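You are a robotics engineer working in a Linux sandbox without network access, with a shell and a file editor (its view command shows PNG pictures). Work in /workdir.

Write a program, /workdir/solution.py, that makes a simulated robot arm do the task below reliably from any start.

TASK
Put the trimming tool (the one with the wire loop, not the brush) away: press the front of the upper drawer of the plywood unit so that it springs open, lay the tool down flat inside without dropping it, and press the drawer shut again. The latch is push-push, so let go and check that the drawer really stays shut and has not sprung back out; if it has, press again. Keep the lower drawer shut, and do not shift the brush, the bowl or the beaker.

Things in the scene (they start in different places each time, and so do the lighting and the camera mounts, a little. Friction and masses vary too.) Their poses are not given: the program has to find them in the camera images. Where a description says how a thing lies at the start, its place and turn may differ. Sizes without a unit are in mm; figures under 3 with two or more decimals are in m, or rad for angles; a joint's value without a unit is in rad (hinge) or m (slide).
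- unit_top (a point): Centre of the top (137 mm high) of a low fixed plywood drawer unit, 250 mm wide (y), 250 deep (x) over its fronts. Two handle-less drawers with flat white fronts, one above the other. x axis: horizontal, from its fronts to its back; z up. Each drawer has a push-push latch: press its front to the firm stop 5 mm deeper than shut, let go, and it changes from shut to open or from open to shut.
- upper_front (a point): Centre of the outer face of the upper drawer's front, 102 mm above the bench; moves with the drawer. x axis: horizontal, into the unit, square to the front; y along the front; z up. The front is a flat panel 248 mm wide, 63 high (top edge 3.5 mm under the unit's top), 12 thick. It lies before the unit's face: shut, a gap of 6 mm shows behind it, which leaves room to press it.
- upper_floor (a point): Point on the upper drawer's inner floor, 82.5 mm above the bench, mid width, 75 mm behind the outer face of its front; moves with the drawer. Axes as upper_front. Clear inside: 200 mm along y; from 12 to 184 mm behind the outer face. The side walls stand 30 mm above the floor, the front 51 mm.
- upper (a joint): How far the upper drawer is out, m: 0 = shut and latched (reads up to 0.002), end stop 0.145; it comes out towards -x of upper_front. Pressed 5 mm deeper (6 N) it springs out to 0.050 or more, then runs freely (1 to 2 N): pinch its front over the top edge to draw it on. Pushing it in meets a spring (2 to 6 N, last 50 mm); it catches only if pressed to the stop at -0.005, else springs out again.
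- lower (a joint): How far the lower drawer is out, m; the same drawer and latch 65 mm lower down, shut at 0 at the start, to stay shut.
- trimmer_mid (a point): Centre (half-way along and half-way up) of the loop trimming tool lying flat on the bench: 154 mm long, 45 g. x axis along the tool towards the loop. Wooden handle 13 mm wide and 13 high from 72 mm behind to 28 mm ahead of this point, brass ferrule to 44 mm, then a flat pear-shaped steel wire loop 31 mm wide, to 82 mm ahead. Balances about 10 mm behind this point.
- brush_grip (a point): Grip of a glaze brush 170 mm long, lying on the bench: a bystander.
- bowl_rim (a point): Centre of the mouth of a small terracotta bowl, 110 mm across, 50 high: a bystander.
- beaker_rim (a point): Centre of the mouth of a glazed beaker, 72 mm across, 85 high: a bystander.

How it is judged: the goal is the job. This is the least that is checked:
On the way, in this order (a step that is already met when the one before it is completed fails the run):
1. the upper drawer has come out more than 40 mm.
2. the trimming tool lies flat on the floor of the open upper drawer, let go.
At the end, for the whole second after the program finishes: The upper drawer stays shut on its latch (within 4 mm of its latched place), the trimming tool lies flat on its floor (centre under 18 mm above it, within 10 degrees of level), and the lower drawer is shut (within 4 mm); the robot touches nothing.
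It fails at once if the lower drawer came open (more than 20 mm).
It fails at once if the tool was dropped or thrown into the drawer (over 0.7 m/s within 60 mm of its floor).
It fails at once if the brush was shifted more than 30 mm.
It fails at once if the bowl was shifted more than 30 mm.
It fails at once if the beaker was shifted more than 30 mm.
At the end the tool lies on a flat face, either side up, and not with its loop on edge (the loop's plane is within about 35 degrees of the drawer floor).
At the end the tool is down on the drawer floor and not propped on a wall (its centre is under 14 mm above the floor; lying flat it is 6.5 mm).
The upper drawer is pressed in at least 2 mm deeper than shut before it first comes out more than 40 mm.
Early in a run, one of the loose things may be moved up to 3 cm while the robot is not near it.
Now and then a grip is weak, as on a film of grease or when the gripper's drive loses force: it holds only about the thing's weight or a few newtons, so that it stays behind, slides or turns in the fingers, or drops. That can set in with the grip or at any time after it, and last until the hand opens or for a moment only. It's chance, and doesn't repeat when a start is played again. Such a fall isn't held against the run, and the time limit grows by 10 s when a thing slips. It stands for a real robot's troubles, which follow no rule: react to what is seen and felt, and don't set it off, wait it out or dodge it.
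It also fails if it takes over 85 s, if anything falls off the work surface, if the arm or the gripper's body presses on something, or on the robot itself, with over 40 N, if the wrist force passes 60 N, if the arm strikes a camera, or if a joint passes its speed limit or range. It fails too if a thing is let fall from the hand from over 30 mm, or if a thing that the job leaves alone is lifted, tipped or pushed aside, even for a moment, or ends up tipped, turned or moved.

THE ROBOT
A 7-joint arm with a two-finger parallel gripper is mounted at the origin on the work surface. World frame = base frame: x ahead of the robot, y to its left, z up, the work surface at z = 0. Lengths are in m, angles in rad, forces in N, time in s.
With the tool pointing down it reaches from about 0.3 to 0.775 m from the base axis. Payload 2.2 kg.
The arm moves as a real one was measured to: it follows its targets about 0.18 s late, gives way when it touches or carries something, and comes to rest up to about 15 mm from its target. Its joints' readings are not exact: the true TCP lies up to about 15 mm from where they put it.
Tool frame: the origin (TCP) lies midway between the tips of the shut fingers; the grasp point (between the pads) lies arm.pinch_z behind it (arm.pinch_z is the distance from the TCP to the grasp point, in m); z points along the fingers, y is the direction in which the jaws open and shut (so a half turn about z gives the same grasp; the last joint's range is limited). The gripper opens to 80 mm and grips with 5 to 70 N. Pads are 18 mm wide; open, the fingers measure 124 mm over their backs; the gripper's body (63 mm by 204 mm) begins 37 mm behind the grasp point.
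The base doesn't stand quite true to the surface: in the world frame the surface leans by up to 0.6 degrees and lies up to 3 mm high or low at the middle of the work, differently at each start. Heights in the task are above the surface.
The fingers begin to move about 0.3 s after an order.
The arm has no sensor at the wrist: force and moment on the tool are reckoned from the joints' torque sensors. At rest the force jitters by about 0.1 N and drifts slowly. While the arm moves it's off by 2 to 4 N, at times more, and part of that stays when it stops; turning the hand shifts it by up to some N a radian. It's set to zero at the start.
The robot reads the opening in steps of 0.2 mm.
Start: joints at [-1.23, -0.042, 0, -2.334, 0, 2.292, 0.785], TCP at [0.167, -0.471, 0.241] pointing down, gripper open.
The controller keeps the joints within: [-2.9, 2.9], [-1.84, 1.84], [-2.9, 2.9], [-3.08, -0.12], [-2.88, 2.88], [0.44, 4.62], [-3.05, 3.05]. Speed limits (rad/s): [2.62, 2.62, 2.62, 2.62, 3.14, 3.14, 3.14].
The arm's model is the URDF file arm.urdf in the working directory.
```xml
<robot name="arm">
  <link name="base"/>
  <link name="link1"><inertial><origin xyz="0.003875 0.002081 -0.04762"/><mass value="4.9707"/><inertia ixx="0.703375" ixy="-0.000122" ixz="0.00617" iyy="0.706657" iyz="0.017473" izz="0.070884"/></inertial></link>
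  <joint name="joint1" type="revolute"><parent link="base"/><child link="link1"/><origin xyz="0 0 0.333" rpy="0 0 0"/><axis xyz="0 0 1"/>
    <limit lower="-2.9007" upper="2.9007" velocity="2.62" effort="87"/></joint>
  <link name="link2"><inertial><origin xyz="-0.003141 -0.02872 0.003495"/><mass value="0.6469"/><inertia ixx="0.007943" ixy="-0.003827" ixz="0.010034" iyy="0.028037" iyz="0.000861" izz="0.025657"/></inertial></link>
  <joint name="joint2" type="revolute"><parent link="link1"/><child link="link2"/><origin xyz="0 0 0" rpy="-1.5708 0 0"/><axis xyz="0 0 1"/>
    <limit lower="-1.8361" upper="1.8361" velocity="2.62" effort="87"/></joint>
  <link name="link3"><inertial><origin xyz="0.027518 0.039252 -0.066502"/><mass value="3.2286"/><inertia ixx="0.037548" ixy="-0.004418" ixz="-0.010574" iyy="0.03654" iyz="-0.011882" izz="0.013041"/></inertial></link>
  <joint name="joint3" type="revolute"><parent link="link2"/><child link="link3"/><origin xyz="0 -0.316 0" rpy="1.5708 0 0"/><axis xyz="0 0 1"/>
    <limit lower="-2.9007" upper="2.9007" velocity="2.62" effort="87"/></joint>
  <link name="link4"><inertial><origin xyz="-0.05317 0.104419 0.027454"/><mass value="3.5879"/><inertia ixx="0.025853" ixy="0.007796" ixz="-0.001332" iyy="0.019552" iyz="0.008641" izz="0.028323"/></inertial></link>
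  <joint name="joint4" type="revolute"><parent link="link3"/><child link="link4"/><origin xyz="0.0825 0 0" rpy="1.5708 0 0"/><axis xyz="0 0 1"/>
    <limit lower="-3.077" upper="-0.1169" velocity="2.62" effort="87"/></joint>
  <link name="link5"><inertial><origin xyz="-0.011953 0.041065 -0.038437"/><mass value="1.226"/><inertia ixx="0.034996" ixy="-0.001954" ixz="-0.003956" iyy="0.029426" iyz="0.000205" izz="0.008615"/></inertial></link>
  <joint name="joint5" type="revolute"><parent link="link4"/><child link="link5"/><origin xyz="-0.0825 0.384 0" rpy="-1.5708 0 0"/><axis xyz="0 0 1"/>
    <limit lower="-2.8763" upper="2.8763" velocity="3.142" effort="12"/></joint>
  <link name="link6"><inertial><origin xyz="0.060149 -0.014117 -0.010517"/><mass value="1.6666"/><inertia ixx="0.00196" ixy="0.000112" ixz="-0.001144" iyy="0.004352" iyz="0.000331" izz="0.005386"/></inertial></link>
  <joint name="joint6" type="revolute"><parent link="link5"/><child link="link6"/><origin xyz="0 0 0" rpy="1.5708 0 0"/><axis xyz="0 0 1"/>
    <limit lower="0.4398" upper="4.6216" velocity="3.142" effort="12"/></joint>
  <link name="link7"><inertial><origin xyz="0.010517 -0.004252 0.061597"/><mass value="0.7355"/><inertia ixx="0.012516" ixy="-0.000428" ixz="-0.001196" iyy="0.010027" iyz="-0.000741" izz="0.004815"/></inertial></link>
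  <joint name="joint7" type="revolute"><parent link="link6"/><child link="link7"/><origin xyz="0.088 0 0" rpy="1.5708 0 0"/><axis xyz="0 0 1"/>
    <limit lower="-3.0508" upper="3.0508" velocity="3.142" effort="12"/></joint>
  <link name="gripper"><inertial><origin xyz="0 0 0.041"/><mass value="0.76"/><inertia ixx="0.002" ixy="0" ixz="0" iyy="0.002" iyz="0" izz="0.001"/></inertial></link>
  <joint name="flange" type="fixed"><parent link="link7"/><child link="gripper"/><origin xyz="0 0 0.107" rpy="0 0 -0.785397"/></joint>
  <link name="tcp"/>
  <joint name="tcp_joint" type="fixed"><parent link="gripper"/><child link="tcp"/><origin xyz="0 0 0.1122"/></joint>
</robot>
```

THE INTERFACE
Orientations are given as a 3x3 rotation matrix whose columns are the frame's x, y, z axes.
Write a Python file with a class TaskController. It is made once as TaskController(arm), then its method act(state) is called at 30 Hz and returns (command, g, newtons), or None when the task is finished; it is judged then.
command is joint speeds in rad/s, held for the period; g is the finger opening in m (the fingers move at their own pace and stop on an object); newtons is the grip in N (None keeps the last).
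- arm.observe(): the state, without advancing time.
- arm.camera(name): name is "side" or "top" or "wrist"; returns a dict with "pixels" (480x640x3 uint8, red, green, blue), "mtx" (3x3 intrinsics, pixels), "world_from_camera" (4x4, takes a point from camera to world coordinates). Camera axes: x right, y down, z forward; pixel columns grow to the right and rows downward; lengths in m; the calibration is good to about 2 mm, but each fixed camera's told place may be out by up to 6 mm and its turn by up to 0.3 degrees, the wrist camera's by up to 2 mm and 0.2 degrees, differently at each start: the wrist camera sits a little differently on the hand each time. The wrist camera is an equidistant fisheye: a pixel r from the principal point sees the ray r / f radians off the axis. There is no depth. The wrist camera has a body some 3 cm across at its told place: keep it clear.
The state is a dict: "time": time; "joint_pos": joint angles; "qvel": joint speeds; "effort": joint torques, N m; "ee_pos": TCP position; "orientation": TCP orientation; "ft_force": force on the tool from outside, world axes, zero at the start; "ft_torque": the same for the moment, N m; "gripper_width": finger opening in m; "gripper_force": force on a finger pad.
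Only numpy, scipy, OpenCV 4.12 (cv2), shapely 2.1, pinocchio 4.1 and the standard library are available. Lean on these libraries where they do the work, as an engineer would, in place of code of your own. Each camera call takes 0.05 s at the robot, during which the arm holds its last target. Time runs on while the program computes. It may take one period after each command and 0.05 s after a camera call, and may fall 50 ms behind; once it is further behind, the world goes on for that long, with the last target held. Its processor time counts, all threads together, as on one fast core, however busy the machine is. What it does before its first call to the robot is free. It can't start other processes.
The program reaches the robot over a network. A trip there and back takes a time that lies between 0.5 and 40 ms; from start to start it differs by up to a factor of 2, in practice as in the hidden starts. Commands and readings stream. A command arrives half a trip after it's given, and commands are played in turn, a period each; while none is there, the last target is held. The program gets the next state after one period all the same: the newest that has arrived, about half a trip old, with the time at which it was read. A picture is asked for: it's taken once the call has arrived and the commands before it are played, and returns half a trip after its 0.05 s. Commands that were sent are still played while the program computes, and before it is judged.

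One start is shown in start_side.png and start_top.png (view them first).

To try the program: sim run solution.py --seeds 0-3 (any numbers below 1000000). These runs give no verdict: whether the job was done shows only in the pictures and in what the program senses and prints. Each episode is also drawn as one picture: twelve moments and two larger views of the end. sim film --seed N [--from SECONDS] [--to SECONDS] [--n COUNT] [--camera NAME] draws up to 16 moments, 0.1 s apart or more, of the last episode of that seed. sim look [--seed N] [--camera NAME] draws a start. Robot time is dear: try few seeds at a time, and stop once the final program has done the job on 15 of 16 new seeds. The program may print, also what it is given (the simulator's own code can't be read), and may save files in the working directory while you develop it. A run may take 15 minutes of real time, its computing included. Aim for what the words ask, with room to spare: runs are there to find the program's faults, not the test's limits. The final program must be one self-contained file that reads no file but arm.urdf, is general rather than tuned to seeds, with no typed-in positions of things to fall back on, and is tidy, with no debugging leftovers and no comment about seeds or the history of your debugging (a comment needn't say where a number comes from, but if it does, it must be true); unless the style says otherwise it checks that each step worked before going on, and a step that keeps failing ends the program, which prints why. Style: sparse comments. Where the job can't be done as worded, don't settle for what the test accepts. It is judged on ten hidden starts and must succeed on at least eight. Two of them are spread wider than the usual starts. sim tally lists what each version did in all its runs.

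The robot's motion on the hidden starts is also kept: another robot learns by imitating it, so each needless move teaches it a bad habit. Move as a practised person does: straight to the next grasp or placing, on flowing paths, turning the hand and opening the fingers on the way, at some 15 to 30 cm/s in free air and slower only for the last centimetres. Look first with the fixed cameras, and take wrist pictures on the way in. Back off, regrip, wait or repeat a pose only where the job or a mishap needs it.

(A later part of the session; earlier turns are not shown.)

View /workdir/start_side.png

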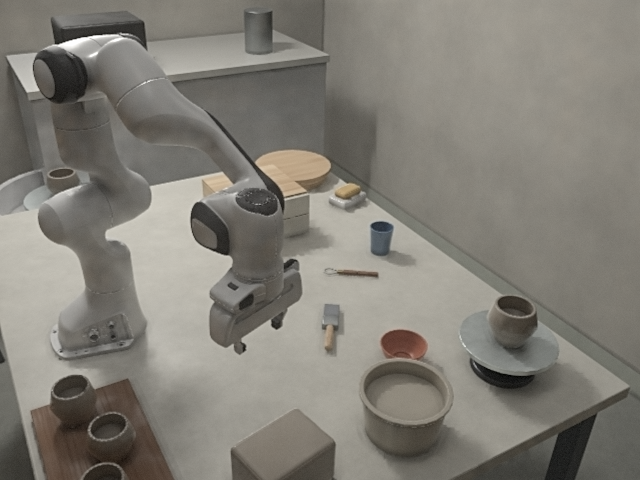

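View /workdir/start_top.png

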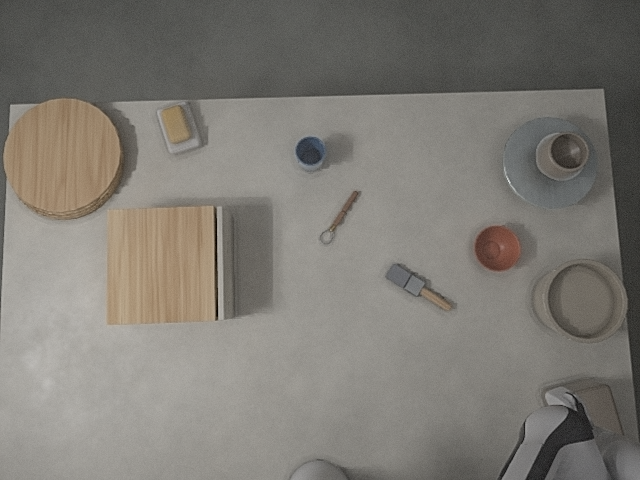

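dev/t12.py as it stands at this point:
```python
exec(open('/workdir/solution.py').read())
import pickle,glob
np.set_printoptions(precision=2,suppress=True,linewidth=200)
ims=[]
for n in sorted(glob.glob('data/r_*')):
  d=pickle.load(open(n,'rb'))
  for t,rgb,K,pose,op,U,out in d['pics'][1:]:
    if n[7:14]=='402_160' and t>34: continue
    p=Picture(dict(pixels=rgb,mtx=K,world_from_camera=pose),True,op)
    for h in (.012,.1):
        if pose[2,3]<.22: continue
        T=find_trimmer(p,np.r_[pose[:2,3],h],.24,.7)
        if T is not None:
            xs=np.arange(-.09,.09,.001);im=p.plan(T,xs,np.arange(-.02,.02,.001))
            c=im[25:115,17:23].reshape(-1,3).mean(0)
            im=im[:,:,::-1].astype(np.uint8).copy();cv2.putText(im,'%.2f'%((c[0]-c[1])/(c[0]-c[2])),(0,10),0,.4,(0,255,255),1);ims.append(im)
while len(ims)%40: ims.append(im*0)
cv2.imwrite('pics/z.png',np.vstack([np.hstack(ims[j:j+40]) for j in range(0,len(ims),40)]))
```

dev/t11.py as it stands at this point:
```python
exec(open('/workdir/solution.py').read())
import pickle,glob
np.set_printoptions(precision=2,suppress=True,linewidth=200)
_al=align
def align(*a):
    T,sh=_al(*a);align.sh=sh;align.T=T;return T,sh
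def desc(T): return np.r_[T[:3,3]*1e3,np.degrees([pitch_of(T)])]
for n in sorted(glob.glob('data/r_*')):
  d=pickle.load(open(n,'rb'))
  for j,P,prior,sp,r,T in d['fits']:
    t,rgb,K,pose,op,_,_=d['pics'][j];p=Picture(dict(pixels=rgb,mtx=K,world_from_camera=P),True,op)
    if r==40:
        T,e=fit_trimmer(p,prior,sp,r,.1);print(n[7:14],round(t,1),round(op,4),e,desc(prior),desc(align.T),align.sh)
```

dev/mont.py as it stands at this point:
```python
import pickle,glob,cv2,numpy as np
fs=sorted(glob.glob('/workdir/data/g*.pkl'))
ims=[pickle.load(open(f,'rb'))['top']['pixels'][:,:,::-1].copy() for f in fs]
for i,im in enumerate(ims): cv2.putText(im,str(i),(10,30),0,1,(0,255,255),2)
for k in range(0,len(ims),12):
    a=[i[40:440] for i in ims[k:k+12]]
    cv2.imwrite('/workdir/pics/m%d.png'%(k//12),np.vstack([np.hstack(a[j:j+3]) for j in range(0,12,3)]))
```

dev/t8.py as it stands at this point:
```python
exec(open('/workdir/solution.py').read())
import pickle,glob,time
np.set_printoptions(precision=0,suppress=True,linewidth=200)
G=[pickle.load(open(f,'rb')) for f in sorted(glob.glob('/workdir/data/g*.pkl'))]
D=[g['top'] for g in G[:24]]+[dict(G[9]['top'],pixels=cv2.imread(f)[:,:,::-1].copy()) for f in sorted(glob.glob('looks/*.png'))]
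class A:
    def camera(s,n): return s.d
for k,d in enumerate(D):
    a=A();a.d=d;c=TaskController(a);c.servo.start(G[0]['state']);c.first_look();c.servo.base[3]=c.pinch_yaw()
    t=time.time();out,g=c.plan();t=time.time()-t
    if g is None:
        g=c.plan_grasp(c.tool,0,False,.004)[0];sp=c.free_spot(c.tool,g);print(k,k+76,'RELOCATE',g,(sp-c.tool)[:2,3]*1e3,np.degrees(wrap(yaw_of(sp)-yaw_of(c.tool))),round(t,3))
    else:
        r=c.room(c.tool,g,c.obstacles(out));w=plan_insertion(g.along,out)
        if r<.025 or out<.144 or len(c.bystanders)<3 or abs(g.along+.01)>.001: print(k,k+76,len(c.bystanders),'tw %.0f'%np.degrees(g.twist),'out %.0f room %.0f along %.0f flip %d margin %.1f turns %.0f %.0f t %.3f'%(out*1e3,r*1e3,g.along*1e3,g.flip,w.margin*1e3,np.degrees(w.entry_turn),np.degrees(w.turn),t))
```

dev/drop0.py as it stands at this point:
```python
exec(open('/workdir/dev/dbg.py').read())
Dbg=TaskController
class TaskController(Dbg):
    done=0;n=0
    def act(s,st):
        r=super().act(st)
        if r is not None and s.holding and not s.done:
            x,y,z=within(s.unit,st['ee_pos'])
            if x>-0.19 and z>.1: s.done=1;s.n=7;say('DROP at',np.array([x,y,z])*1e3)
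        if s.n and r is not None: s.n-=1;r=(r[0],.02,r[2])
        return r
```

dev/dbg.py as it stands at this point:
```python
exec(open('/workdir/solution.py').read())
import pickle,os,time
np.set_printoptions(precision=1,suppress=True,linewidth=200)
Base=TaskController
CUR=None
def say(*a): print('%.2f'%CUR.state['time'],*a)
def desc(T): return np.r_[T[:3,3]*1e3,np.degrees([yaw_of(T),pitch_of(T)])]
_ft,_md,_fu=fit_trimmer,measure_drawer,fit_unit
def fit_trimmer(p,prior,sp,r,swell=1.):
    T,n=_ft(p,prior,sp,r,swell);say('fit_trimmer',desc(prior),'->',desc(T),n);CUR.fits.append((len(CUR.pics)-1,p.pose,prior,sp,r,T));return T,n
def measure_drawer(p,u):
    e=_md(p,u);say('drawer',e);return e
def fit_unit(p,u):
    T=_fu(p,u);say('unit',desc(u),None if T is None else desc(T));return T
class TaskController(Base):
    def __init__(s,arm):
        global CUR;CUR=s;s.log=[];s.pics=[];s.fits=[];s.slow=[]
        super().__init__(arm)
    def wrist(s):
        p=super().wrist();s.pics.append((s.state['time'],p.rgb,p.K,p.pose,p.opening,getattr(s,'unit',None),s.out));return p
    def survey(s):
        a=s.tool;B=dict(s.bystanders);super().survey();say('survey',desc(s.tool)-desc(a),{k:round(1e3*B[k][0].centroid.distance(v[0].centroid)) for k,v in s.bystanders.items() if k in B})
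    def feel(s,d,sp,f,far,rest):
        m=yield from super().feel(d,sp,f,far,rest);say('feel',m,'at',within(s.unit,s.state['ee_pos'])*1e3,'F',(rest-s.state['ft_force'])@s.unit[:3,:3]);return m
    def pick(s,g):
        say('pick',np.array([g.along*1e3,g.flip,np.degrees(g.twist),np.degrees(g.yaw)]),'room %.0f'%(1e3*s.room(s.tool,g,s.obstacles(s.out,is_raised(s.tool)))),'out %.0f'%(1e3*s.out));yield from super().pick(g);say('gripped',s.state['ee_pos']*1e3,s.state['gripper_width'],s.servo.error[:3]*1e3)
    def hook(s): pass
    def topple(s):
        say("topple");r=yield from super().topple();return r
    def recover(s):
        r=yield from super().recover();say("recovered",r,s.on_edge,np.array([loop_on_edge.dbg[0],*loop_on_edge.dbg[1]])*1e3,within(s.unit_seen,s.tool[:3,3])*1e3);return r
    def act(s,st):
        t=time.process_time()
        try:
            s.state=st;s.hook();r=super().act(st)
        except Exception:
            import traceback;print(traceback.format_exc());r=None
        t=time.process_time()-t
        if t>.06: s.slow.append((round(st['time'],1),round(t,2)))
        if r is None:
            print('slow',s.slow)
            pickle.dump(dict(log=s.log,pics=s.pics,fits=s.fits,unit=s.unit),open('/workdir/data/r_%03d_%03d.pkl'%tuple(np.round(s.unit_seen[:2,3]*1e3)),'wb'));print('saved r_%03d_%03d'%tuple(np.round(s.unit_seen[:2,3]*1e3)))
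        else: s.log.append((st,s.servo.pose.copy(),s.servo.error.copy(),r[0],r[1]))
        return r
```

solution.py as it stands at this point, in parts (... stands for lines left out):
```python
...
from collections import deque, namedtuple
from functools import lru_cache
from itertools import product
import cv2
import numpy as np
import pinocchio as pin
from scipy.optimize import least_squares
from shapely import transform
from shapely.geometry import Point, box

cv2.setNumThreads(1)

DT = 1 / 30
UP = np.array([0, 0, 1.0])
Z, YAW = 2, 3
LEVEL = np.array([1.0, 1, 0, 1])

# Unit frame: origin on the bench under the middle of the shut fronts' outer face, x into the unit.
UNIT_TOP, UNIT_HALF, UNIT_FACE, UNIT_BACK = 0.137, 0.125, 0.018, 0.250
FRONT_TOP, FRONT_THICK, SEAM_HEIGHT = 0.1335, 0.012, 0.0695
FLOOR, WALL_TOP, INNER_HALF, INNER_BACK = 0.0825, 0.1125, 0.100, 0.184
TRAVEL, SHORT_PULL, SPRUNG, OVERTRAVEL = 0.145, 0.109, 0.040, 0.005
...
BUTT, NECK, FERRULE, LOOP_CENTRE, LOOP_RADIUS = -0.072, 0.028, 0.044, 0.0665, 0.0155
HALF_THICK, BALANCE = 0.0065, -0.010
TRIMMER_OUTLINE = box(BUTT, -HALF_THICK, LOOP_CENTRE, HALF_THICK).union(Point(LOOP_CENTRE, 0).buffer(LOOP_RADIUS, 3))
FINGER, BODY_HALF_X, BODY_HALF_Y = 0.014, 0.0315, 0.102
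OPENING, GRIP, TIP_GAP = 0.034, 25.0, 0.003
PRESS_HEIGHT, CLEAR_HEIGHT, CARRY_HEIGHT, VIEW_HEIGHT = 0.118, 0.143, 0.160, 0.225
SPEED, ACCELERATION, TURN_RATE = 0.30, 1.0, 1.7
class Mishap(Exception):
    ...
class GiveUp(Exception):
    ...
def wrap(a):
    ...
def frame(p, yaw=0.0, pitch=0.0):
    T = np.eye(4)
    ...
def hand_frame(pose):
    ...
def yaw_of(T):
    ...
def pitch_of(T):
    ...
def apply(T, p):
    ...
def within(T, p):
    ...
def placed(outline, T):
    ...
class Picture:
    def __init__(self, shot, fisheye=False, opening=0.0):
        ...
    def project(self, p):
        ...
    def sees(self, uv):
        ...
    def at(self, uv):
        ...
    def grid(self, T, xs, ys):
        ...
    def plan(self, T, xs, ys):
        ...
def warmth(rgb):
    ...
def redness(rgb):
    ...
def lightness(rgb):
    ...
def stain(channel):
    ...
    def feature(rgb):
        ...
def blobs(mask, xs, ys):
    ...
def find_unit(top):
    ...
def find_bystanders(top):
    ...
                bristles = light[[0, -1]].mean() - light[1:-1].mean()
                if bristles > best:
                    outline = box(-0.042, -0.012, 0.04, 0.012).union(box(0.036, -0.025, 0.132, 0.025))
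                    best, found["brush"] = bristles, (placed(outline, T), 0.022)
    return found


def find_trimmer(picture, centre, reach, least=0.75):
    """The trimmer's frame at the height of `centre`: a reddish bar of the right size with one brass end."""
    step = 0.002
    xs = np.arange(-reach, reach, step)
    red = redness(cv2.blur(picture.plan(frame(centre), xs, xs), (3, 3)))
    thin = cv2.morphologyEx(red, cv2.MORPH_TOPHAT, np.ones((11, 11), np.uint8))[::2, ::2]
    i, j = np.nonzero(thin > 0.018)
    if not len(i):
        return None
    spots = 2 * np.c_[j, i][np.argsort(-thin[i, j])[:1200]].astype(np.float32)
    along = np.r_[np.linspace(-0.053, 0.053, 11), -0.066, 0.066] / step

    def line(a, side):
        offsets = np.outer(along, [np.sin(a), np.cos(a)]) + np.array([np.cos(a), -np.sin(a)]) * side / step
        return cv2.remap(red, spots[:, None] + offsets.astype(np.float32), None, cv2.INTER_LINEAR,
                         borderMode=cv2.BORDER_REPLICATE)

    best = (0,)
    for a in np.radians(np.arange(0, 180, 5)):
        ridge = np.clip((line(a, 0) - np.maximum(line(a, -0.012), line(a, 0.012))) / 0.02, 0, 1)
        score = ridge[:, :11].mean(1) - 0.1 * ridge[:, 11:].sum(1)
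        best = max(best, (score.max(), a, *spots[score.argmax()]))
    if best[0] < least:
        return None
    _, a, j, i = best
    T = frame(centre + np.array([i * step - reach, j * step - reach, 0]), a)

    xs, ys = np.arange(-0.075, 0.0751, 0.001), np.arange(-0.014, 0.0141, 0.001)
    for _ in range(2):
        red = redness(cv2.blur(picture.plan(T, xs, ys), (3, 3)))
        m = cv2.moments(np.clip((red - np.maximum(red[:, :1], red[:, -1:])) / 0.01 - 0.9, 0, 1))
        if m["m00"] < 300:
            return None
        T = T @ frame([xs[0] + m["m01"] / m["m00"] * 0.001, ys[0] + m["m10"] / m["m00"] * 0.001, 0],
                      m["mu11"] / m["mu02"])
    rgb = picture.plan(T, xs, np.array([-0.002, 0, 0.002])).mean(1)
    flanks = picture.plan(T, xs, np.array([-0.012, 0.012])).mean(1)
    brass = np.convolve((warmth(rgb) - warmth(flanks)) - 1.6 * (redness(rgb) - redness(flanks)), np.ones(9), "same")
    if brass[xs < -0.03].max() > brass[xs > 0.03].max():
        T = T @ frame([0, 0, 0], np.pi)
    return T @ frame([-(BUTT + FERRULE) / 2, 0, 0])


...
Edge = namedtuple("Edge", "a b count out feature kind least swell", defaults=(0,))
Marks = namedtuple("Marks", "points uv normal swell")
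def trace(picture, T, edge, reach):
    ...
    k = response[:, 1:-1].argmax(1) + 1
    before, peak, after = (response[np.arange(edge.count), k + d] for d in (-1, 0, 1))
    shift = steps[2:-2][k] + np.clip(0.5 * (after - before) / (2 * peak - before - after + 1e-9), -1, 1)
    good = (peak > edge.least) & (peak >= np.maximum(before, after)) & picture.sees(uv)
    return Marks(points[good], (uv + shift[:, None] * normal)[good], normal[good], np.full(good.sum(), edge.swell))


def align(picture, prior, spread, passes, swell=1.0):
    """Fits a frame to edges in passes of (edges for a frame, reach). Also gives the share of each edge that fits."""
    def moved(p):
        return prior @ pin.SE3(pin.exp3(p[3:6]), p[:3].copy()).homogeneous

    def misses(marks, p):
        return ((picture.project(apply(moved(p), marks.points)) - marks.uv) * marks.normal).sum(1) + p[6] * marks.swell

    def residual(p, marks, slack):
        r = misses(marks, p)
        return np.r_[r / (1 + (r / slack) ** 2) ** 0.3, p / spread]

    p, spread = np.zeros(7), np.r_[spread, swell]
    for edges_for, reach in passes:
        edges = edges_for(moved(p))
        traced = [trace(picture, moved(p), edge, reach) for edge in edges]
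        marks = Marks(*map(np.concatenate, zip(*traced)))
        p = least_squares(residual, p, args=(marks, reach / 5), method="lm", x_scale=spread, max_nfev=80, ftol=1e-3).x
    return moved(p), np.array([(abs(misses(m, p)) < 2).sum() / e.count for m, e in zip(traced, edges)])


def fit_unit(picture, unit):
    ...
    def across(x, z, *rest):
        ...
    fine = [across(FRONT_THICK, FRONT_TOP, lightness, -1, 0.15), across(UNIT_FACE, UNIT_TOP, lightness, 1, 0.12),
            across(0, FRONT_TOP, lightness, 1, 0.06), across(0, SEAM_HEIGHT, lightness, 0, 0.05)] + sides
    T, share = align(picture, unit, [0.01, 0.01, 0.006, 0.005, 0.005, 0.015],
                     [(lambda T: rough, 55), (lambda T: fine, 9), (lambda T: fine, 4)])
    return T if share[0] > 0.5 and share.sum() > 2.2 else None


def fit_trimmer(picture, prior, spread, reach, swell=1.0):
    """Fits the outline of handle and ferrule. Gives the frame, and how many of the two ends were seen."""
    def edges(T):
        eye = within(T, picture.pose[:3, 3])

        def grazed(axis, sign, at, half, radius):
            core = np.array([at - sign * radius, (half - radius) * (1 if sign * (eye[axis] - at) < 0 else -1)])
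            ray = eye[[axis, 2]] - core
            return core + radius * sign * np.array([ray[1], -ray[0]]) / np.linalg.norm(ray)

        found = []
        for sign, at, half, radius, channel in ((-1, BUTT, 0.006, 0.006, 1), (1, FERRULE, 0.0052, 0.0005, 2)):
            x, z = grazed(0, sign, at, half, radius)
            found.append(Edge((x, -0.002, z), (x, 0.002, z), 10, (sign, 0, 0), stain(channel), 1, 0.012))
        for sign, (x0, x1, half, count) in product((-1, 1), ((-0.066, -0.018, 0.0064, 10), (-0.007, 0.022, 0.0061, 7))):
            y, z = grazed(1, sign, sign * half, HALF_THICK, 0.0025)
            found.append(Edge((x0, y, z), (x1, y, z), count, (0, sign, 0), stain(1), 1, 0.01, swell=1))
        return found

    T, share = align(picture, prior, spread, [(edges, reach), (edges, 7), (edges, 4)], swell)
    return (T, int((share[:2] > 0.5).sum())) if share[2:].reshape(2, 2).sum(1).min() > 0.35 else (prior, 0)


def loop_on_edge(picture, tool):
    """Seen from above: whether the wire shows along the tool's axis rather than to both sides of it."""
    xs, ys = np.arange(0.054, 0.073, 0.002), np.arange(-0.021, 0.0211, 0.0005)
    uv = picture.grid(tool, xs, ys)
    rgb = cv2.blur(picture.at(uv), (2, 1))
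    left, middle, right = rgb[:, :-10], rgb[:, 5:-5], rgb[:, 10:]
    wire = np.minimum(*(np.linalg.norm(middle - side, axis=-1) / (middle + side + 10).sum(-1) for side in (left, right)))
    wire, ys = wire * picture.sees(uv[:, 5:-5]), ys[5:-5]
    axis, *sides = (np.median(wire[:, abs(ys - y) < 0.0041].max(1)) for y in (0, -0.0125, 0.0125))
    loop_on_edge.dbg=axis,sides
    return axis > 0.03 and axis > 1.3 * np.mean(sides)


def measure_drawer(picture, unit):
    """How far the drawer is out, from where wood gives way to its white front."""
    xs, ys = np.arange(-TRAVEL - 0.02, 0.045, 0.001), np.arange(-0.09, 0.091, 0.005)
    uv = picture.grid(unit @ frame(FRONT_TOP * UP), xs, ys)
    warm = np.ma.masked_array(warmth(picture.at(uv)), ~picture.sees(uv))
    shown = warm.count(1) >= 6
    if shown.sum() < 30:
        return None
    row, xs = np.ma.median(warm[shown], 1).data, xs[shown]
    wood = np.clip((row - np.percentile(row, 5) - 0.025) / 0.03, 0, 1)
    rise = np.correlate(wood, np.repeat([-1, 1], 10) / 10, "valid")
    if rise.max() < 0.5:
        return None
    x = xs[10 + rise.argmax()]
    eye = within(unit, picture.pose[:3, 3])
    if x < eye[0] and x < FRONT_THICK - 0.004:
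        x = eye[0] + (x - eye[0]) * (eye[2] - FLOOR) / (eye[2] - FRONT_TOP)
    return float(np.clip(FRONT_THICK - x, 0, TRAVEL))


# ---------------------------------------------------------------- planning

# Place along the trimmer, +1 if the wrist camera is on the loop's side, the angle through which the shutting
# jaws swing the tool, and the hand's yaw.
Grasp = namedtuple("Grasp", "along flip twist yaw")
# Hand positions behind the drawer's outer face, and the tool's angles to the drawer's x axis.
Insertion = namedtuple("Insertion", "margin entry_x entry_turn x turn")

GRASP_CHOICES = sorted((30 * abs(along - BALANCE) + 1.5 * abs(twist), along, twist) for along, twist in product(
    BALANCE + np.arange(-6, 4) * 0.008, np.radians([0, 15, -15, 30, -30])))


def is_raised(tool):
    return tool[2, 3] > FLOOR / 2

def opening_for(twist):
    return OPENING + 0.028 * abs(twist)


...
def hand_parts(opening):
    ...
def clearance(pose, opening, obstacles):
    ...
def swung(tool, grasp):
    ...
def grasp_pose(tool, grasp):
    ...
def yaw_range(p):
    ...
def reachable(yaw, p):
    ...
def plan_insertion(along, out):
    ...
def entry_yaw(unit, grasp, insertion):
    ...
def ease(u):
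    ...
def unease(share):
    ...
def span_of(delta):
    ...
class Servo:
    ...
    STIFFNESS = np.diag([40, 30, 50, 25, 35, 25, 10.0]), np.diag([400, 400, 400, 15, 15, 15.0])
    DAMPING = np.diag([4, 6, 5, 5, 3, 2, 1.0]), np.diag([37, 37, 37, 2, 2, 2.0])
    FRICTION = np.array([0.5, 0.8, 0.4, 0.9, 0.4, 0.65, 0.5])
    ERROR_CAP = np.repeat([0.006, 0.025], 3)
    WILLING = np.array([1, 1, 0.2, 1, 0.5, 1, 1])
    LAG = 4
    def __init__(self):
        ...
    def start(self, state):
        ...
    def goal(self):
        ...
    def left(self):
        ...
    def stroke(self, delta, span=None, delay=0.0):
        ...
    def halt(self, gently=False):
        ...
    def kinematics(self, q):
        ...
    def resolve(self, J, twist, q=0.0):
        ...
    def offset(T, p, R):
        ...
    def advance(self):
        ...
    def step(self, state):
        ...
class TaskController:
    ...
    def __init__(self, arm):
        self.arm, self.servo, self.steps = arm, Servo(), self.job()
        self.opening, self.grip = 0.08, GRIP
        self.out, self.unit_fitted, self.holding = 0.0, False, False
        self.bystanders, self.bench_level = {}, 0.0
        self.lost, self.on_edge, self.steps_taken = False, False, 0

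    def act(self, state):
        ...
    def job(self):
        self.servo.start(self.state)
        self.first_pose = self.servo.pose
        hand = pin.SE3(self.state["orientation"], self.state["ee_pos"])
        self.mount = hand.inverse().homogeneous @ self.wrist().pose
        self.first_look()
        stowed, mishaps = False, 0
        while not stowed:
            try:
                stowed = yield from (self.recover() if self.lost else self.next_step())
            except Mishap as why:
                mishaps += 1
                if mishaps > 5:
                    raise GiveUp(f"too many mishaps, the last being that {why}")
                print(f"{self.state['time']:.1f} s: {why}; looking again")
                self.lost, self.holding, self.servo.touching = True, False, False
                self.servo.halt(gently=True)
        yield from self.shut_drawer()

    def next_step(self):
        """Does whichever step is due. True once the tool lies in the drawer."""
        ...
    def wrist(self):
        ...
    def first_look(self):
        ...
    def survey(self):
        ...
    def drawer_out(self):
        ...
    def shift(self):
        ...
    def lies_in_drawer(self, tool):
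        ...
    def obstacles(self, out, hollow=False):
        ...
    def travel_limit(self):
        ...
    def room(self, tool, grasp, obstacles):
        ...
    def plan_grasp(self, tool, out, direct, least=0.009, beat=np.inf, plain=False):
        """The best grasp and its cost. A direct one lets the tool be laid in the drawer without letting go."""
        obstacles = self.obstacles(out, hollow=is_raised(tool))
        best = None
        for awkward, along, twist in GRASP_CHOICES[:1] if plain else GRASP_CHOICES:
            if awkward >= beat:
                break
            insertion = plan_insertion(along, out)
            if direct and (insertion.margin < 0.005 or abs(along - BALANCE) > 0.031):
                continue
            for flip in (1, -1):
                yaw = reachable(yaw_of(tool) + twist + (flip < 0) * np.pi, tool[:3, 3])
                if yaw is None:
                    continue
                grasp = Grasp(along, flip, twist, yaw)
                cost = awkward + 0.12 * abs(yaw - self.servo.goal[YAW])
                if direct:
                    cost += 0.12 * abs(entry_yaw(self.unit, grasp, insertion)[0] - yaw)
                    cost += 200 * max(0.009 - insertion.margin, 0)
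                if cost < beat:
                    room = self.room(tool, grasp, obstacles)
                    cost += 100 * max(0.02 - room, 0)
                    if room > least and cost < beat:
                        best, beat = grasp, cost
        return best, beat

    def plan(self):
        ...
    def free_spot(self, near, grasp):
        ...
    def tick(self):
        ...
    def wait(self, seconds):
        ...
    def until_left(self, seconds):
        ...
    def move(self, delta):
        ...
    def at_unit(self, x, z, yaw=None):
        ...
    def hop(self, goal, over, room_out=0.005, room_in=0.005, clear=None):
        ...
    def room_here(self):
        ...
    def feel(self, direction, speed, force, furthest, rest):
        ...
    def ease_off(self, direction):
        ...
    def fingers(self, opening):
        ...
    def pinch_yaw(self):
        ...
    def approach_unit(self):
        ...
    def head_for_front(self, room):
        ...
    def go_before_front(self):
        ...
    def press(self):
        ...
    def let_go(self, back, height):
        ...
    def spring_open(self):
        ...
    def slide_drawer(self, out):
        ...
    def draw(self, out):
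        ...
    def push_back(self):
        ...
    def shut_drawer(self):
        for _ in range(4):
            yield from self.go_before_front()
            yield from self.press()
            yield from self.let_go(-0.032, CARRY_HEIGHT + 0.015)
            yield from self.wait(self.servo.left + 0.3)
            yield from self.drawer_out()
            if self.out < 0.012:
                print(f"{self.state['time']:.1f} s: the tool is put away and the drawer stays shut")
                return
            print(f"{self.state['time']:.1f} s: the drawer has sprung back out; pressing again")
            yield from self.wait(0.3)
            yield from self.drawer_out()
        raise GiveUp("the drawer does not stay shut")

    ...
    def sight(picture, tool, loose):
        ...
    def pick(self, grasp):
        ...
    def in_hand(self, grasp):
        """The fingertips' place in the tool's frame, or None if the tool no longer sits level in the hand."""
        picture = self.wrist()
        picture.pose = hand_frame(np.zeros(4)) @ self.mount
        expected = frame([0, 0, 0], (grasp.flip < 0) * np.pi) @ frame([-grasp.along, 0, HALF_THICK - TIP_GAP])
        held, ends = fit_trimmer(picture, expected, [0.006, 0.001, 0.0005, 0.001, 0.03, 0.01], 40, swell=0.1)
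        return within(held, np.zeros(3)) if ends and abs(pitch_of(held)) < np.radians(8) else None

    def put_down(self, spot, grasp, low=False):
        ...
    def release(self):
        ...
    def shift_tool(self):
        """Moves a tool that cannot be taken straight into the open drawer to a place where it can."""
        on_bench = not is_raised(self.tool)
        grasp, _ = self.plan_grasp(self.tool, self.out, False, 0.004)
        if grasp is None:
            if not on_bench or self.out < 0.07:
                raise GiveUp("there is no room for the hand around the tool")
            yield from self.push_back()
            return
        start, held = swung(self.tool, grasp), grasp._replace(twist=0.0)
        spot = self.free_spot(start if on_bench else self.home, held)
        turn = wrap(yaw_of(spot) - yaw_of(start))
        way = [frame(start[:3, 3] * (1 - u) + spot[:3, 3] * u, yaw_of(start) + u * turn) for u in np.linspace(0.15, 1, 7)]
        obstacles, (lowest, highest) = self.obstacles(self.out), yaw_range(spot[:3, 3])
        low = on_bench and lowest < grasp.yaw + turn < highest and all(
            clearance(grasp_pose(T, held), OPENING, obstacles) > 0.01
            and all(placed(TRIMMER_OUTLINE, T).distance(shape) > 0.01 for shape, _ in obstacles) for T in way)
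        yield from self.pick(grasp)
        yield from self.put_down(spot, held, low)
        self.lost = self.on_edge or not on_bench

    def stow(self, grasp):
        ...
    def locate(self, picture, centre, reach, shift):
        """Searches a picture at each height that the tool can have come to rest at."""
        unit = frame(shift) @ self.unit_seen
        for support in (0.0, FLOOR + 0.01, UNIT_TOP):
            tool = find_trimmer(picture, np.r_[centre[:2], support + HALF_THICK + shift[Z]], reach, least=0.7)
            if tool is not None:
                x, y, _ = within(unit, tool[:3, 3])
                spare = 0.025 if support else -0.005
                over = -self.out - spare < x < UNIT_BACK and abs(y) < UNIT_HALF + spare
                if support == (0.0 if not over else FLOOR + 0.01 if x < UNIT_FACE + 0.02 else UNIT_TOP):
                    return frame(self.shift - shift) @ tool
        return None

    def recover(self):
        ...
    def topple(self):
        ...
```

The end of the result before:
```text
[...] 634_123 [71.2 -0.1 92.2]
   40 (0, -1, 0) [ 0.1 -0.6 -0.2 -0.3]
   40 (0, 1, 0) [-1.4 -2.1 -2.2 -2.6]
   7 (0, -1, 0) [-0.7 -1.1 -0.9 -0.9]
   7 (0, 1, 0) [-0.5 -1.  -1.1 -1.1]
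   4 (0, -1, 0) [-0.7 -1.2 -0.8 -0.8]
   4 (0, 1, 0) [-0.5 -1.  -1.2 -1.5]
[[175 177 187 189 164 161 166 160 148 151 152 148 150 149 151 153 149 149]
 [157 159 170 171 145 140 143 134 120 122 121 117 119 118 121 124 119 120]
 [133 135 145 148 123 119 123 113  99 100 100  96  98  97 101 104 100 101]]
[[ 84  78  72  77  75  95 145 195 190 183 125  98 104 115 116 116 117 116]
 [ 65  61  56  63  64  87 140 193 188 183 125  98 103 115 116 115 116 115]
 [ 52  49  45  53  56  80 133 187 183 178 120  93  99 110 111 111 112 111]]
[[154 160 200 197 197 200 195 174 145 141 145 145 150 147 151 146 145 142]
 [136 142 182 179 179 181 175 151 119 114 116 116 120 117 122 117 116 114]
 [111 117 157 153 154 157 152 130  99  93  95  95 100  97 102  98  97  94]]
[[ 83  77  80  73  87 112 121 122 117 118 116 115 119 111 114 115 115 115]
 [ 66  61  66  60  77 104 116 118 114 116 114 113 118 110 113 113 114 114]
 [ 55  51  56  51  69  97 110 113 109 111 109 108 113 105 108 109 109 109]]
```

```bash
cd /workdir && cp solution.py dev/v_before.py && python - <<'E'
exec(open('dev/ed.py').read())
rep('''def align(picture, prior, spread, passes, swell=1.0):''','''def align(picture, prior, spread, passes):''')
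rep('np.r_[spread, swell]','np.r_[spread, 1.0]')
rep('''def fit_trimmer(picture, prior, spread, reach, swell=1.0):''','''def fit_trimmer(picture, prior, spread, reach, support=0.35):''')
rep('''(edges, 4)], swell)
    return (T, int((share[:2] > 0.5).sum())) if share[2:].reshape(2, 2).sum(1).min() > 0.35 else (prior, 0)''','''(edges, 4)])
    return (T, int((share[:2] > 0.5).sum())) if share[2:].reshape(2, 2).sum(1).min() >= support else (prior, 0)''')
save()
E
sed -i 's/T,e=fit_trimmer(p,prior,sp,r,.1)/sp=list(sp);sp[4]=float(sys.argv[1]);T,e=fit_trimmer(p,prior,sp,r,.2)/; s/import pickle,glob/import pickle,glob,sys/' dev/t11.py; python dev/t11.py .03; python dev/t11.py .1
```

```text
402_160 33.1 0.0129 1 [10.   0.   3.5 -0. ] [ 9.3  -0.19  3.6  -0.29] [0.   1.   0.   0.57 0.   0.57]
402_160 43.2 0.0129 1 [10.   0.   3.5 -0. ] [ 9.24 -0.29  3.59 -0.3 ] [0.   1.   0.   0.57 0.   0.57]
402_160 53.6 0.0129 1 [10.   0.   3.5 -0. ] [ 9.26 -0.27  3.59 -0.32] [0.   1.   0.   0.57 0.   0.57]
402_160 64.0 0.0129 1 [10.   0.   3.5 -0. ] [ 7.3  -0.27  3.59 -0.28] [0.   0.9  0.   0.43 0.   0.43]
402_160 74.4 0.0129 1 [10.   0.   3.5 -0. ] [ 9.23 -0.28  3.59 -0.3 ] [0.   1.   0.   0.57 0.   0.57]
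430_148 29.4 0.0129 1 [-34.    0.    3.5  -0. ] [-31.83   0.24   3.55   0.8 ] [1.  0.  0.4 0.  0.4 0. ]
482_186 14.4 0.0129 1 [10.   0.   4.5 -0. ] [ 8.54 -0.1   4.56 -0.18] [0.   1.   0.   0.29 0.   0.43]
484_246 18.6 0.0127 1 [10.   0.   3.5 -0. ] [10.36 -0.43  3.57 -0.25] [0.   1.   0.   0.57 0.   0.57]
493_085 13.2 0.019 0 [10.   0.   3.5 -0. ] [10.12  0.86  3.49  0.06] [0.   0.   0.   0.14 0.   0.  ]
515_151 14.8 0.0127 1 [-10.    0.    3.5  -0. ] [-7.84 -0.67  3.47  0.23] [1.  0.  0.8 0.  0.7 0. ]
523_136 22.0 0.0129 1 [-10.    0.    3.5  -0. ] [-12.17  -0.13   3.48   0.03] [1.  0.  0.8 0.  0.8 0. ]
541_190 20.0 0.0129 1 [10.   0.   3.5 -0. ] [ 8.87 -1.5   3.54 -0.12] [0.   1.   0.   0.57 0.   0.57]
542_258 16.1 0.0129 1 [-10.    0.    3.5  -0. ] [-12.31   0.8    3.51  -0.48] [1.  0.  0.8 0.  0.8 0. ]
548_223 14.2 0.0173 0 [-10.    0.    3.5  -0. ] [-11.99  -1.73   3.55   0.54] [0. 0. 0. 0. 0. 0.]
548_223 32.1 0.0129 1 [-10.    0.    3.5  -0. ] [-12.42   0.91   3.49   0.08] [1.  0.  0.8 0.  0.8 0. ]
566_159 21.6 0.0127 1 [10.   0.   3.5 -0. ] [ 9.81  0.9   3.54 -0.07] [0.   1.   0.   0.57 0.   0.43]
634_123 15.5 0.0129 1 [10.   0.   3.5 -0. ] [ 9.96  0.23  3.57 -0.3 ] [0.   1.   0.   0.57 0.   0.57]
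635_060 19.6 0.0129 1 [10.   0.   3.5 -0. ] [ 8.99  0.07  3.55 -0.22] [0.   1.   0.   0.57 0.   0.57]
402_160 33.1 0.0129 1 [10.   0.   3.5 -0. ] [ 9.5  -0.21  3.6  -2.72] [0.   1.   0.   0.57 0.   0.57]
402_160 43.2 0.0129 1 [10.   0.   3.5 -0. ] [ 9.44 -0.28  3.58 -2.68] [0.   1.   0.   0.57 0.   0.57]
402_160 53.6 0.0129 1 [10.   0.   3.5 -0. ] [ 9.47 -0.27  3.58 -2.81] [0.   1.   0.   0.57 0.   0.57]
402_160 64.0 0.0129 1 [10.   0.   3.5 -0. ] [ 7.53 -0.28  3.57 -2.6 ] [0.   0.9  0.   0.43 0.   0.43]
402_160 74.4 0.0129 1 [10.   0.   3.5 -0. ] [ 9.45 -0.28  3.58 -2.8 ] [0.   1.   0.   0.57 0.   0.57]
430_148 29.4 0.0129 1 [-34.    0.    3.5  -0. ] [-31.22   0.18   3.52   2.22] [1.  0.  0.4 0.  0.4 0. ]
482_186 14.4 0.0129 1 [10.   0.   4.5 -0. ] [ 8.69 -0.11  4.56 -1.93] [0.   1.   0.   0.43 0.   0.43]
484_246 18.6 0.0127 1 [10.   0.   3.5 -0. ] [10.53 -0.43  3.57 -2.56] [0.   1.   0.   0.57 0.   0.57]
493_085 13.2 0.019 0 [10.   0.   3.5 -0. ] [10.12  0.85  3.49  0.67] [0.   0.   0.   0.14 0.   0.  ]
515_151 14.8 0.0127 1 [-10.    0.    3.5  -0. ] [-7.76 -0.67  3.47  0.67] [1.  0.  0.8 0.  0.7 0. ]
523_136 22.0 0.0129 1 [-10.    0.    3.5  -0. ] [-12.19  -0.18   3.47   0.14] [1.  0.  0.8 0.  0.8 0. ]
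541_190 20.0 0.0129 1 [10.   0.   3.5 -0. ] [ 8.92 -1.48  3.53 -0.77] [0.   1.   0.   0.57 0.   0.57]
542_258 16.1 0.0129 1 [-10.    0.    3.5  -0. ] [-12.53   0.83   3.53  -1.9 ] [0.9 0.  0.8 0.  0.8 0. ]
548_223 14.2 0.0173 0 [-10.    0.    3.5  -0. ] [-4.28 -2.32  3.57  6.46] [0.1 0.  0.  0.  0.1 0. ]
548_223 32.1 0.0129 1 [-10.    0.    3.5  -0. ] [-12.51   0.92   3.49  -0.17] [1.  0.  0.8 0.  0.8 0. ]
566_159 21.6 0.0127 0 [10.   0.   3.5 -0. ] [ 9.83  0.86  3.53 -0.49] [0.   1.   0.   0.57 0.   0.14]
634_123 15.5 0.0129 1 [10.   0.   3.5 -0. ] [10.17  0.22  3.56 -2.86] [0.   1.   0.   0.57 0.   0.57]
635_060 19.6 0.0129 1 [10.   0.   3.5 -0. ] [ 9.12  0.07  3.54 -1.91] [0.   1.   0.   0.57 0.   0.57]
```

```bash
cd /workdir && python - <<'E'
exec(open('dev/ed.py').read())
a=s.index('    red = redness(cv2.blur(picture.plan(frame(centre), xs, xs), (3, 3)))')
b=s.index("    T = frame(centre + np.array([i * step - reach")
s=s[:a]+'''    rgb = cv2.blur(picture.plan(frame(centre), xs, xs), (3, 3))
    red = redness(rgb)
    thin = cv2.morphologyEx(red, cv2.MORPH_TOPHAT, np.ones((11, 11), np.uint8))[::2, ::2]
    i, j = np.nonzero(thin > 0.018)
    if not len(i):
        return None
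    spots = 2 * np.c_[j, i][np.argsort(-thin[i, j])[:1200]].astype(np.float32)
    along = np.r_[np.linspace(-0.053, 0.053, 11), -0.066, 0.066] / step

    def line(plan, spots, a, side=0.0):
        offsets = np.outer(along, [np.sin(a), np.cos(a)]) + np.array([np.cos(a), -np.sin(a)]) * side / step
        return cv2.remap(plan, spots[:, None] + offsets.astype(np.float32), None, cv2.INTER_LINEAR,
                         borderMode=cv2.BORDER_REPLICATE)

    bars = []
    for a in np.radians(np.arange(0, 180, 5)):
        middle, left, right = (line(red, spots, a, side) for side in (0, -0.012, 0.012))
        ridge = np.clip((middle - np.maximum(left, right)) / 0.02, 0, 1)
        score = ridge[:, :11].mean(1) - 0.1 * ridge[:, 11:].sum(1)
        bars += [(score[k], a, k) for k in np.flatnonzero(score >= least)]
    for _, a, k in sorted(bars, reverse=True)[:200]:
        r, g, b = line(rgb, spots[[k]], a)[0, 2:9].mean(0)
        HUE.append((r-g)/(r-b))
        # Plywood and the brush are yellower than the handle, the bowl is redder.
        if 0.46 * (r - b) < r - g < 0.68 * (r - b):
            break
    else:
        return None
    j, i = spots[k]
'''+s[b:]
rep("DT = 1 / 30\n","DT = 1 / 30\nHUE=[]\n")
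save()
E
cat > dev/t15.py <<'E'
exec(open('/workdir/solution.py').read())
import pickle,glob
np.set_printoptions(precision=2,suppress=True,linewidth=200)
G=[pickle.load(open(f,'rb')) for f in sorted(glob.glob('/workdir/data/g*.pkl'))]
D=[g['top'] for g in G[:24]]+[dict(G[9]['top'],pixels=cv2.imread(f)[:,:,::-1].copy()) for f in sorted(glob.glob('looks/*.png'))]
H=[]
for d in D:
    HUE.clear();T=find_trimmer(Picture(d),np.array([.52,-.1,.0065]),.42);H.append(HUE[0] if T is not None else -HUE[0])
print(np.sort(H))
H=[]
for n in sorted(glob.glob('data/r_*')):
  d=pickle.load(open(n,'rb'))
  for j,P,prior,sp,r,T in d['fits']:
    t,rgb,K,pose,op,_,_=d['pics'][j];p=Picture(dict(pixels=rgb,mtx=K,world_from_camera=P),True,op)
    if r in(14,24):
        HUE.clear();T=find_trimmer(p,prior[:3,3],.12,.6);H.append(HUE[0] if T is not None else -HUE[0])
print(np.sort(H))
E
python dev/t15.py; python dev/t12.py
```

View /workdir/pics/z.png

```text
[0.56 0.56 0.56 0.56 0.57 0.57 0.57 0.57 0.58 0.58 0.58 0.58 0.59 0.59 0.59 0.59 0.59 0.59 0.59 0.6  0.6  0.6  0.6  0.6  0.6  0.6  0.6  0.6  0.61 0.61 0.61 0.61 0.61 0.61 0.61 0.61 0.61 0.62 0.62
 0.62 0.62 0.62 0.62 0.62 0.62 0.63 0.63 0.63 0.63 0.63 0.63 0.63 0.63 0.63 0.64 0.64 0.64 0.64 0.65 0.65 0.65 0.66 0.67 0.68]
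[0.53 0.55 0.55 0.56 0.56 0.57 0.57 0.57 0.58 0.58 0.58 0.58 0.58 0.58 0.58 0.58 0.58 0.58 0.58 0.58 0.58 0.58 0.58 0.59 0.59 0.59 0.59 0.59 0.59 0.59 0.59 0.59 0.59 0.59 0.59 0.59 0.59 0.59 0.59
 0.6  0.6  0.6  0.6  0.6  0.61 0.62 0.63]
```

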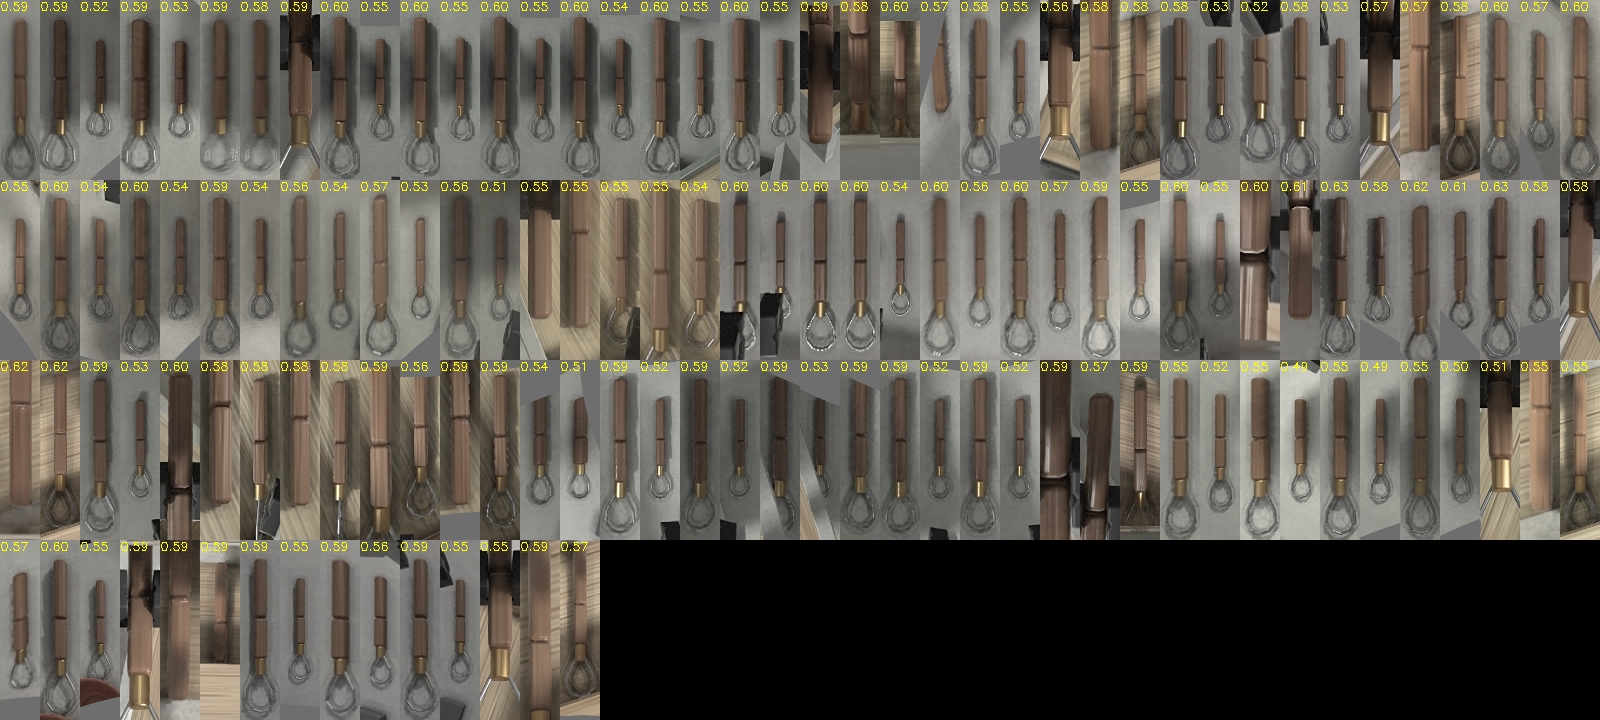

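```bash
cd /workdir && python - <<'E'
exec(open('dev/ed.py').read())
rep("HUE=[]\n","")
rep("        HUE.append((r-g)/(r-b))\n","")
rep("if 0.46 * (r - b) < r - g < 0.68 * (r - b):","if 0.45 * (r - b) < r - g < reddest * (r - b):")
rep("def find_trimmer(picture, centre, reach, least=0.75):","def find_trimmer(picture, centre, reach, least=0.75, reddest=1.0):")
rep('''            tool = find_trimmer(picture, np.r_[centre[:2], support + HALF_THICK + shift[Z]], reach, least=0.7)
''','''            level = np.r_[centre[:2], support + HALF_THICK + shift[Z]]
            tool = find_trimmer(picture, level, reach, least=0.7, reddest=0.67 if picture.fisheye else 1.0)
''')
rep("    loop_on_edge.dbg=axis,sides\n","")
rep('''        held, ends = fit_trimmer(picture, expected, [0.006, 0.001, 0.0005, 0.001, 0.03, 0.01], 40, swell=0.1)
        return within(held, np.zeros(3)) if ends and abs(pitch_of(held)) < np.radians(8) else None
''','''        held, ends = fit_trimmer(picture, expected, [0.006, 0.001, 0.0005, 0.001, 0.08, 0.01], 40, support=0.1)
        if ends and abs(pitch_of(held)) < np.radians(10):
            return within(held, np.zeros(3))
        # If a fresh grasp looks no better, the picture is the likelier culprit, and touch guards the way down.
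        doubted, self.doubted = self.doubted, not self.doubted
        return within(expected, np.zeros(3)) if doubted else None
''')
rep("self.lost, self.on_edge, self.steps_taken = False, False, 0","self.lost, self.on_edge, self.doubted, self.steps_taken = False, False, False, 0")
# wide twists
rep("np.radians([0, 15, -15, 30, -30])))","np.radians([0, 15, -15, 30, -30, 45, -45, 58, -58])))")
rep("    return OPENING + 0.028 * abs(twist)","    return (2 * HALF_THICK + 0.018 * abs(np.sin(twist))) / np.cos(twist) + OPENING - 2 * HALF_THICK")
rep("if direct and (insertion.margin < 0.005 or abs(along - BALANCE) > 0.031):","if direct and (insertion.margin < 0.005 or abs(along - BALANCE) > 0.031 or abs(twist) > 0.6):")
rep('''            if not on_bench or self.out < 0.07:
                raise GiveUp("there is no room for the hand around the tool")
            yield from self.push_back()
''','''            if not on_bench or self.out < 0.012:
                raise GiveUp("there is no room for the hand around the tool")
            yield from (self.push_back() if self.out > 0.07 else self.shut_drawer())
''')
rep('''        yield from self.shut_drawer()

    def next_step''','''        yield from self.shut_drawer()
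        print(f"{self.state['time']:.1f} s: the tool is put away and the drawer stays shut")

    def next_step''')
rep('''                print(f"{self.state['time']:.1f} s: the tool is put away and the drawer stays shut")
                return
''','''                return
''')
save()
s=open('dev/dbg.py').read()
s=s.replace("def fit_trimmer(p,prior,sp,r,swell=1.):","def fit_trimmer(p,prior,sp,r,support=.35):").replace("_ft(p,prior,sp,r,swell)","_ft(p,prior,sp,r,support)").replace("np.array([loop_on_edge.dbg[0],*loop_on_edge.dbg[1]])*1e3,","")
open('dev/dbg.py','w').write(s)
E
python -c "
exec(open('solution.py').read())
print([round(opening_for(np.radians(a))*1e3) for a in (0,15,30,45,58)])"; tail -n 3 dev/drop?.py | grep -a DROP; grep -a DROP dev/drop?.py; python dev/t8.py
```

```text
[34, 39, 46, 57, 74]
            if x>-0.19 and z>.1: s.done=1;s.n=7;say('DROP at',np.array([x,y,z])*1e3)
            if x>-0.225 and z>.1: s.done=1;s.n=7;say('DROP at',np.array([x,y,z])*1e3)
            if x>-0.25 and z>.1: s.done=1;s.n=7;say('DROP at',np.array([x,y,z])*1e3)
            if x>-0.21 and z>.1: s.done=1;s.n=7;say('DROP at',np.array([x,y,z])*1e3)
dev/drop0.py:            if x>-0.19 and z>.1: s.done=1;s.n=7;say('DROP at',np.array([x,y,z])*1e3)
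dev/drop1.py:            if x>-0.225 and z>.1: s.done=1;s.n=7;say('DROP at',np.array([x,y,z])*1e3)
dev/drop2.py:            if x>-0.25 and z>.1: s.done=1;s.n=7;say('DROP at',np.array([x,y,z])*1e3)
dev/drop3.py:            if x>-0.21 and z>.1: s.done=1;s.n=7;say('DROP at',np.array([x,y,z])*1e3)
0 76 3 tw -15 out 145 room 24 along -18 flip 1 margin 10.0 turns 44 13 t 0.007
4 80 3 tw 0 out 127 room 30 along -10 flip 1 margin 9.7 turns 54 11 t 0.002
10 86 3 tw -15 out 109 room 20 along -34 flip 1 margin 9.0 turns 63 0 t 0.025
12 88 3 tw 15 out 145 room 20 along -10 flip -1 margin 11.1 turns 44 18 t 0.003
14 90 3 tw 0 out 145 room 21 along -10 flip -1 margin 11.1 turns 44 18 t 0.000
16 92 3 tw 0 out 127 room 27 along -10 flip -1 margin 9.7 turns 54 11 t 0.007
22 98 3 tw 0 out 145 room 21 along -10 flip -1 margin 11.1 turns 44 18 t 0.001
23 99 3 tw 0 out 109 room 33 along -10 flip -1 margin 9.0 turns 63 0 t 0.006
28 104 3 tw 0 out 127 room 24 along -10 flip 1 margin 9.7 turns 54 11 t 0.002
30 106 3 tw 0 out 145 room 23 along -18 flip -1 margin 10.0 turns 44 13 t 0.001
32 108 3 tw 0 out 109 room 25 along -10 flip -1 margin 9.0 turns 63 0 t 0.019
33 109 3 tw -30 out 145 room 10 along -34 flip 1 margin 9.0 turns 44 0 t 0.035
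37 113 3 tw 0 out 127 room 20 along -10 flip -1 margin 9.7 turns 54 11 t 0.001
38 114 3 tw 0 out 115 room 79 along -10 flip 1 margin 9.0 turns 60 0 t 0.001
40 116 3 tw 0 out 109 room 34 along -10 flip -1 margin 9.0 turns 63 0 t 0.010
41 117 3 tw -15 out 109 room 26 along -10 flip 1 margin 9.0 turns 63 0 t 0.024
46 122 RELOCATE Grasp(along=np.float64(-0.026000000000000002), flip=-1, twist=np.float64(0.0), yaw=np.float64(-1.5871813926885414)) [-35. -20.] 0.0 0.037
48 124 3 tw 0 out 145 room 13 along -10 flip -1 margin 11.1 turns 44 18 t 0.007
51 127 3 tw 0 out 145 room 24 along -10 flip -1 margin 11.1 turns 44 18 t 0.001
53 129 3 tw 0 out 145 room 22 along -10 flip 1 margin 11.1 turns 44 18 t 0.001
63 139 3 tw -15 out 109 room 27 along -10 flip 1 margin 9.0 turns 63 0 t 0.022
```

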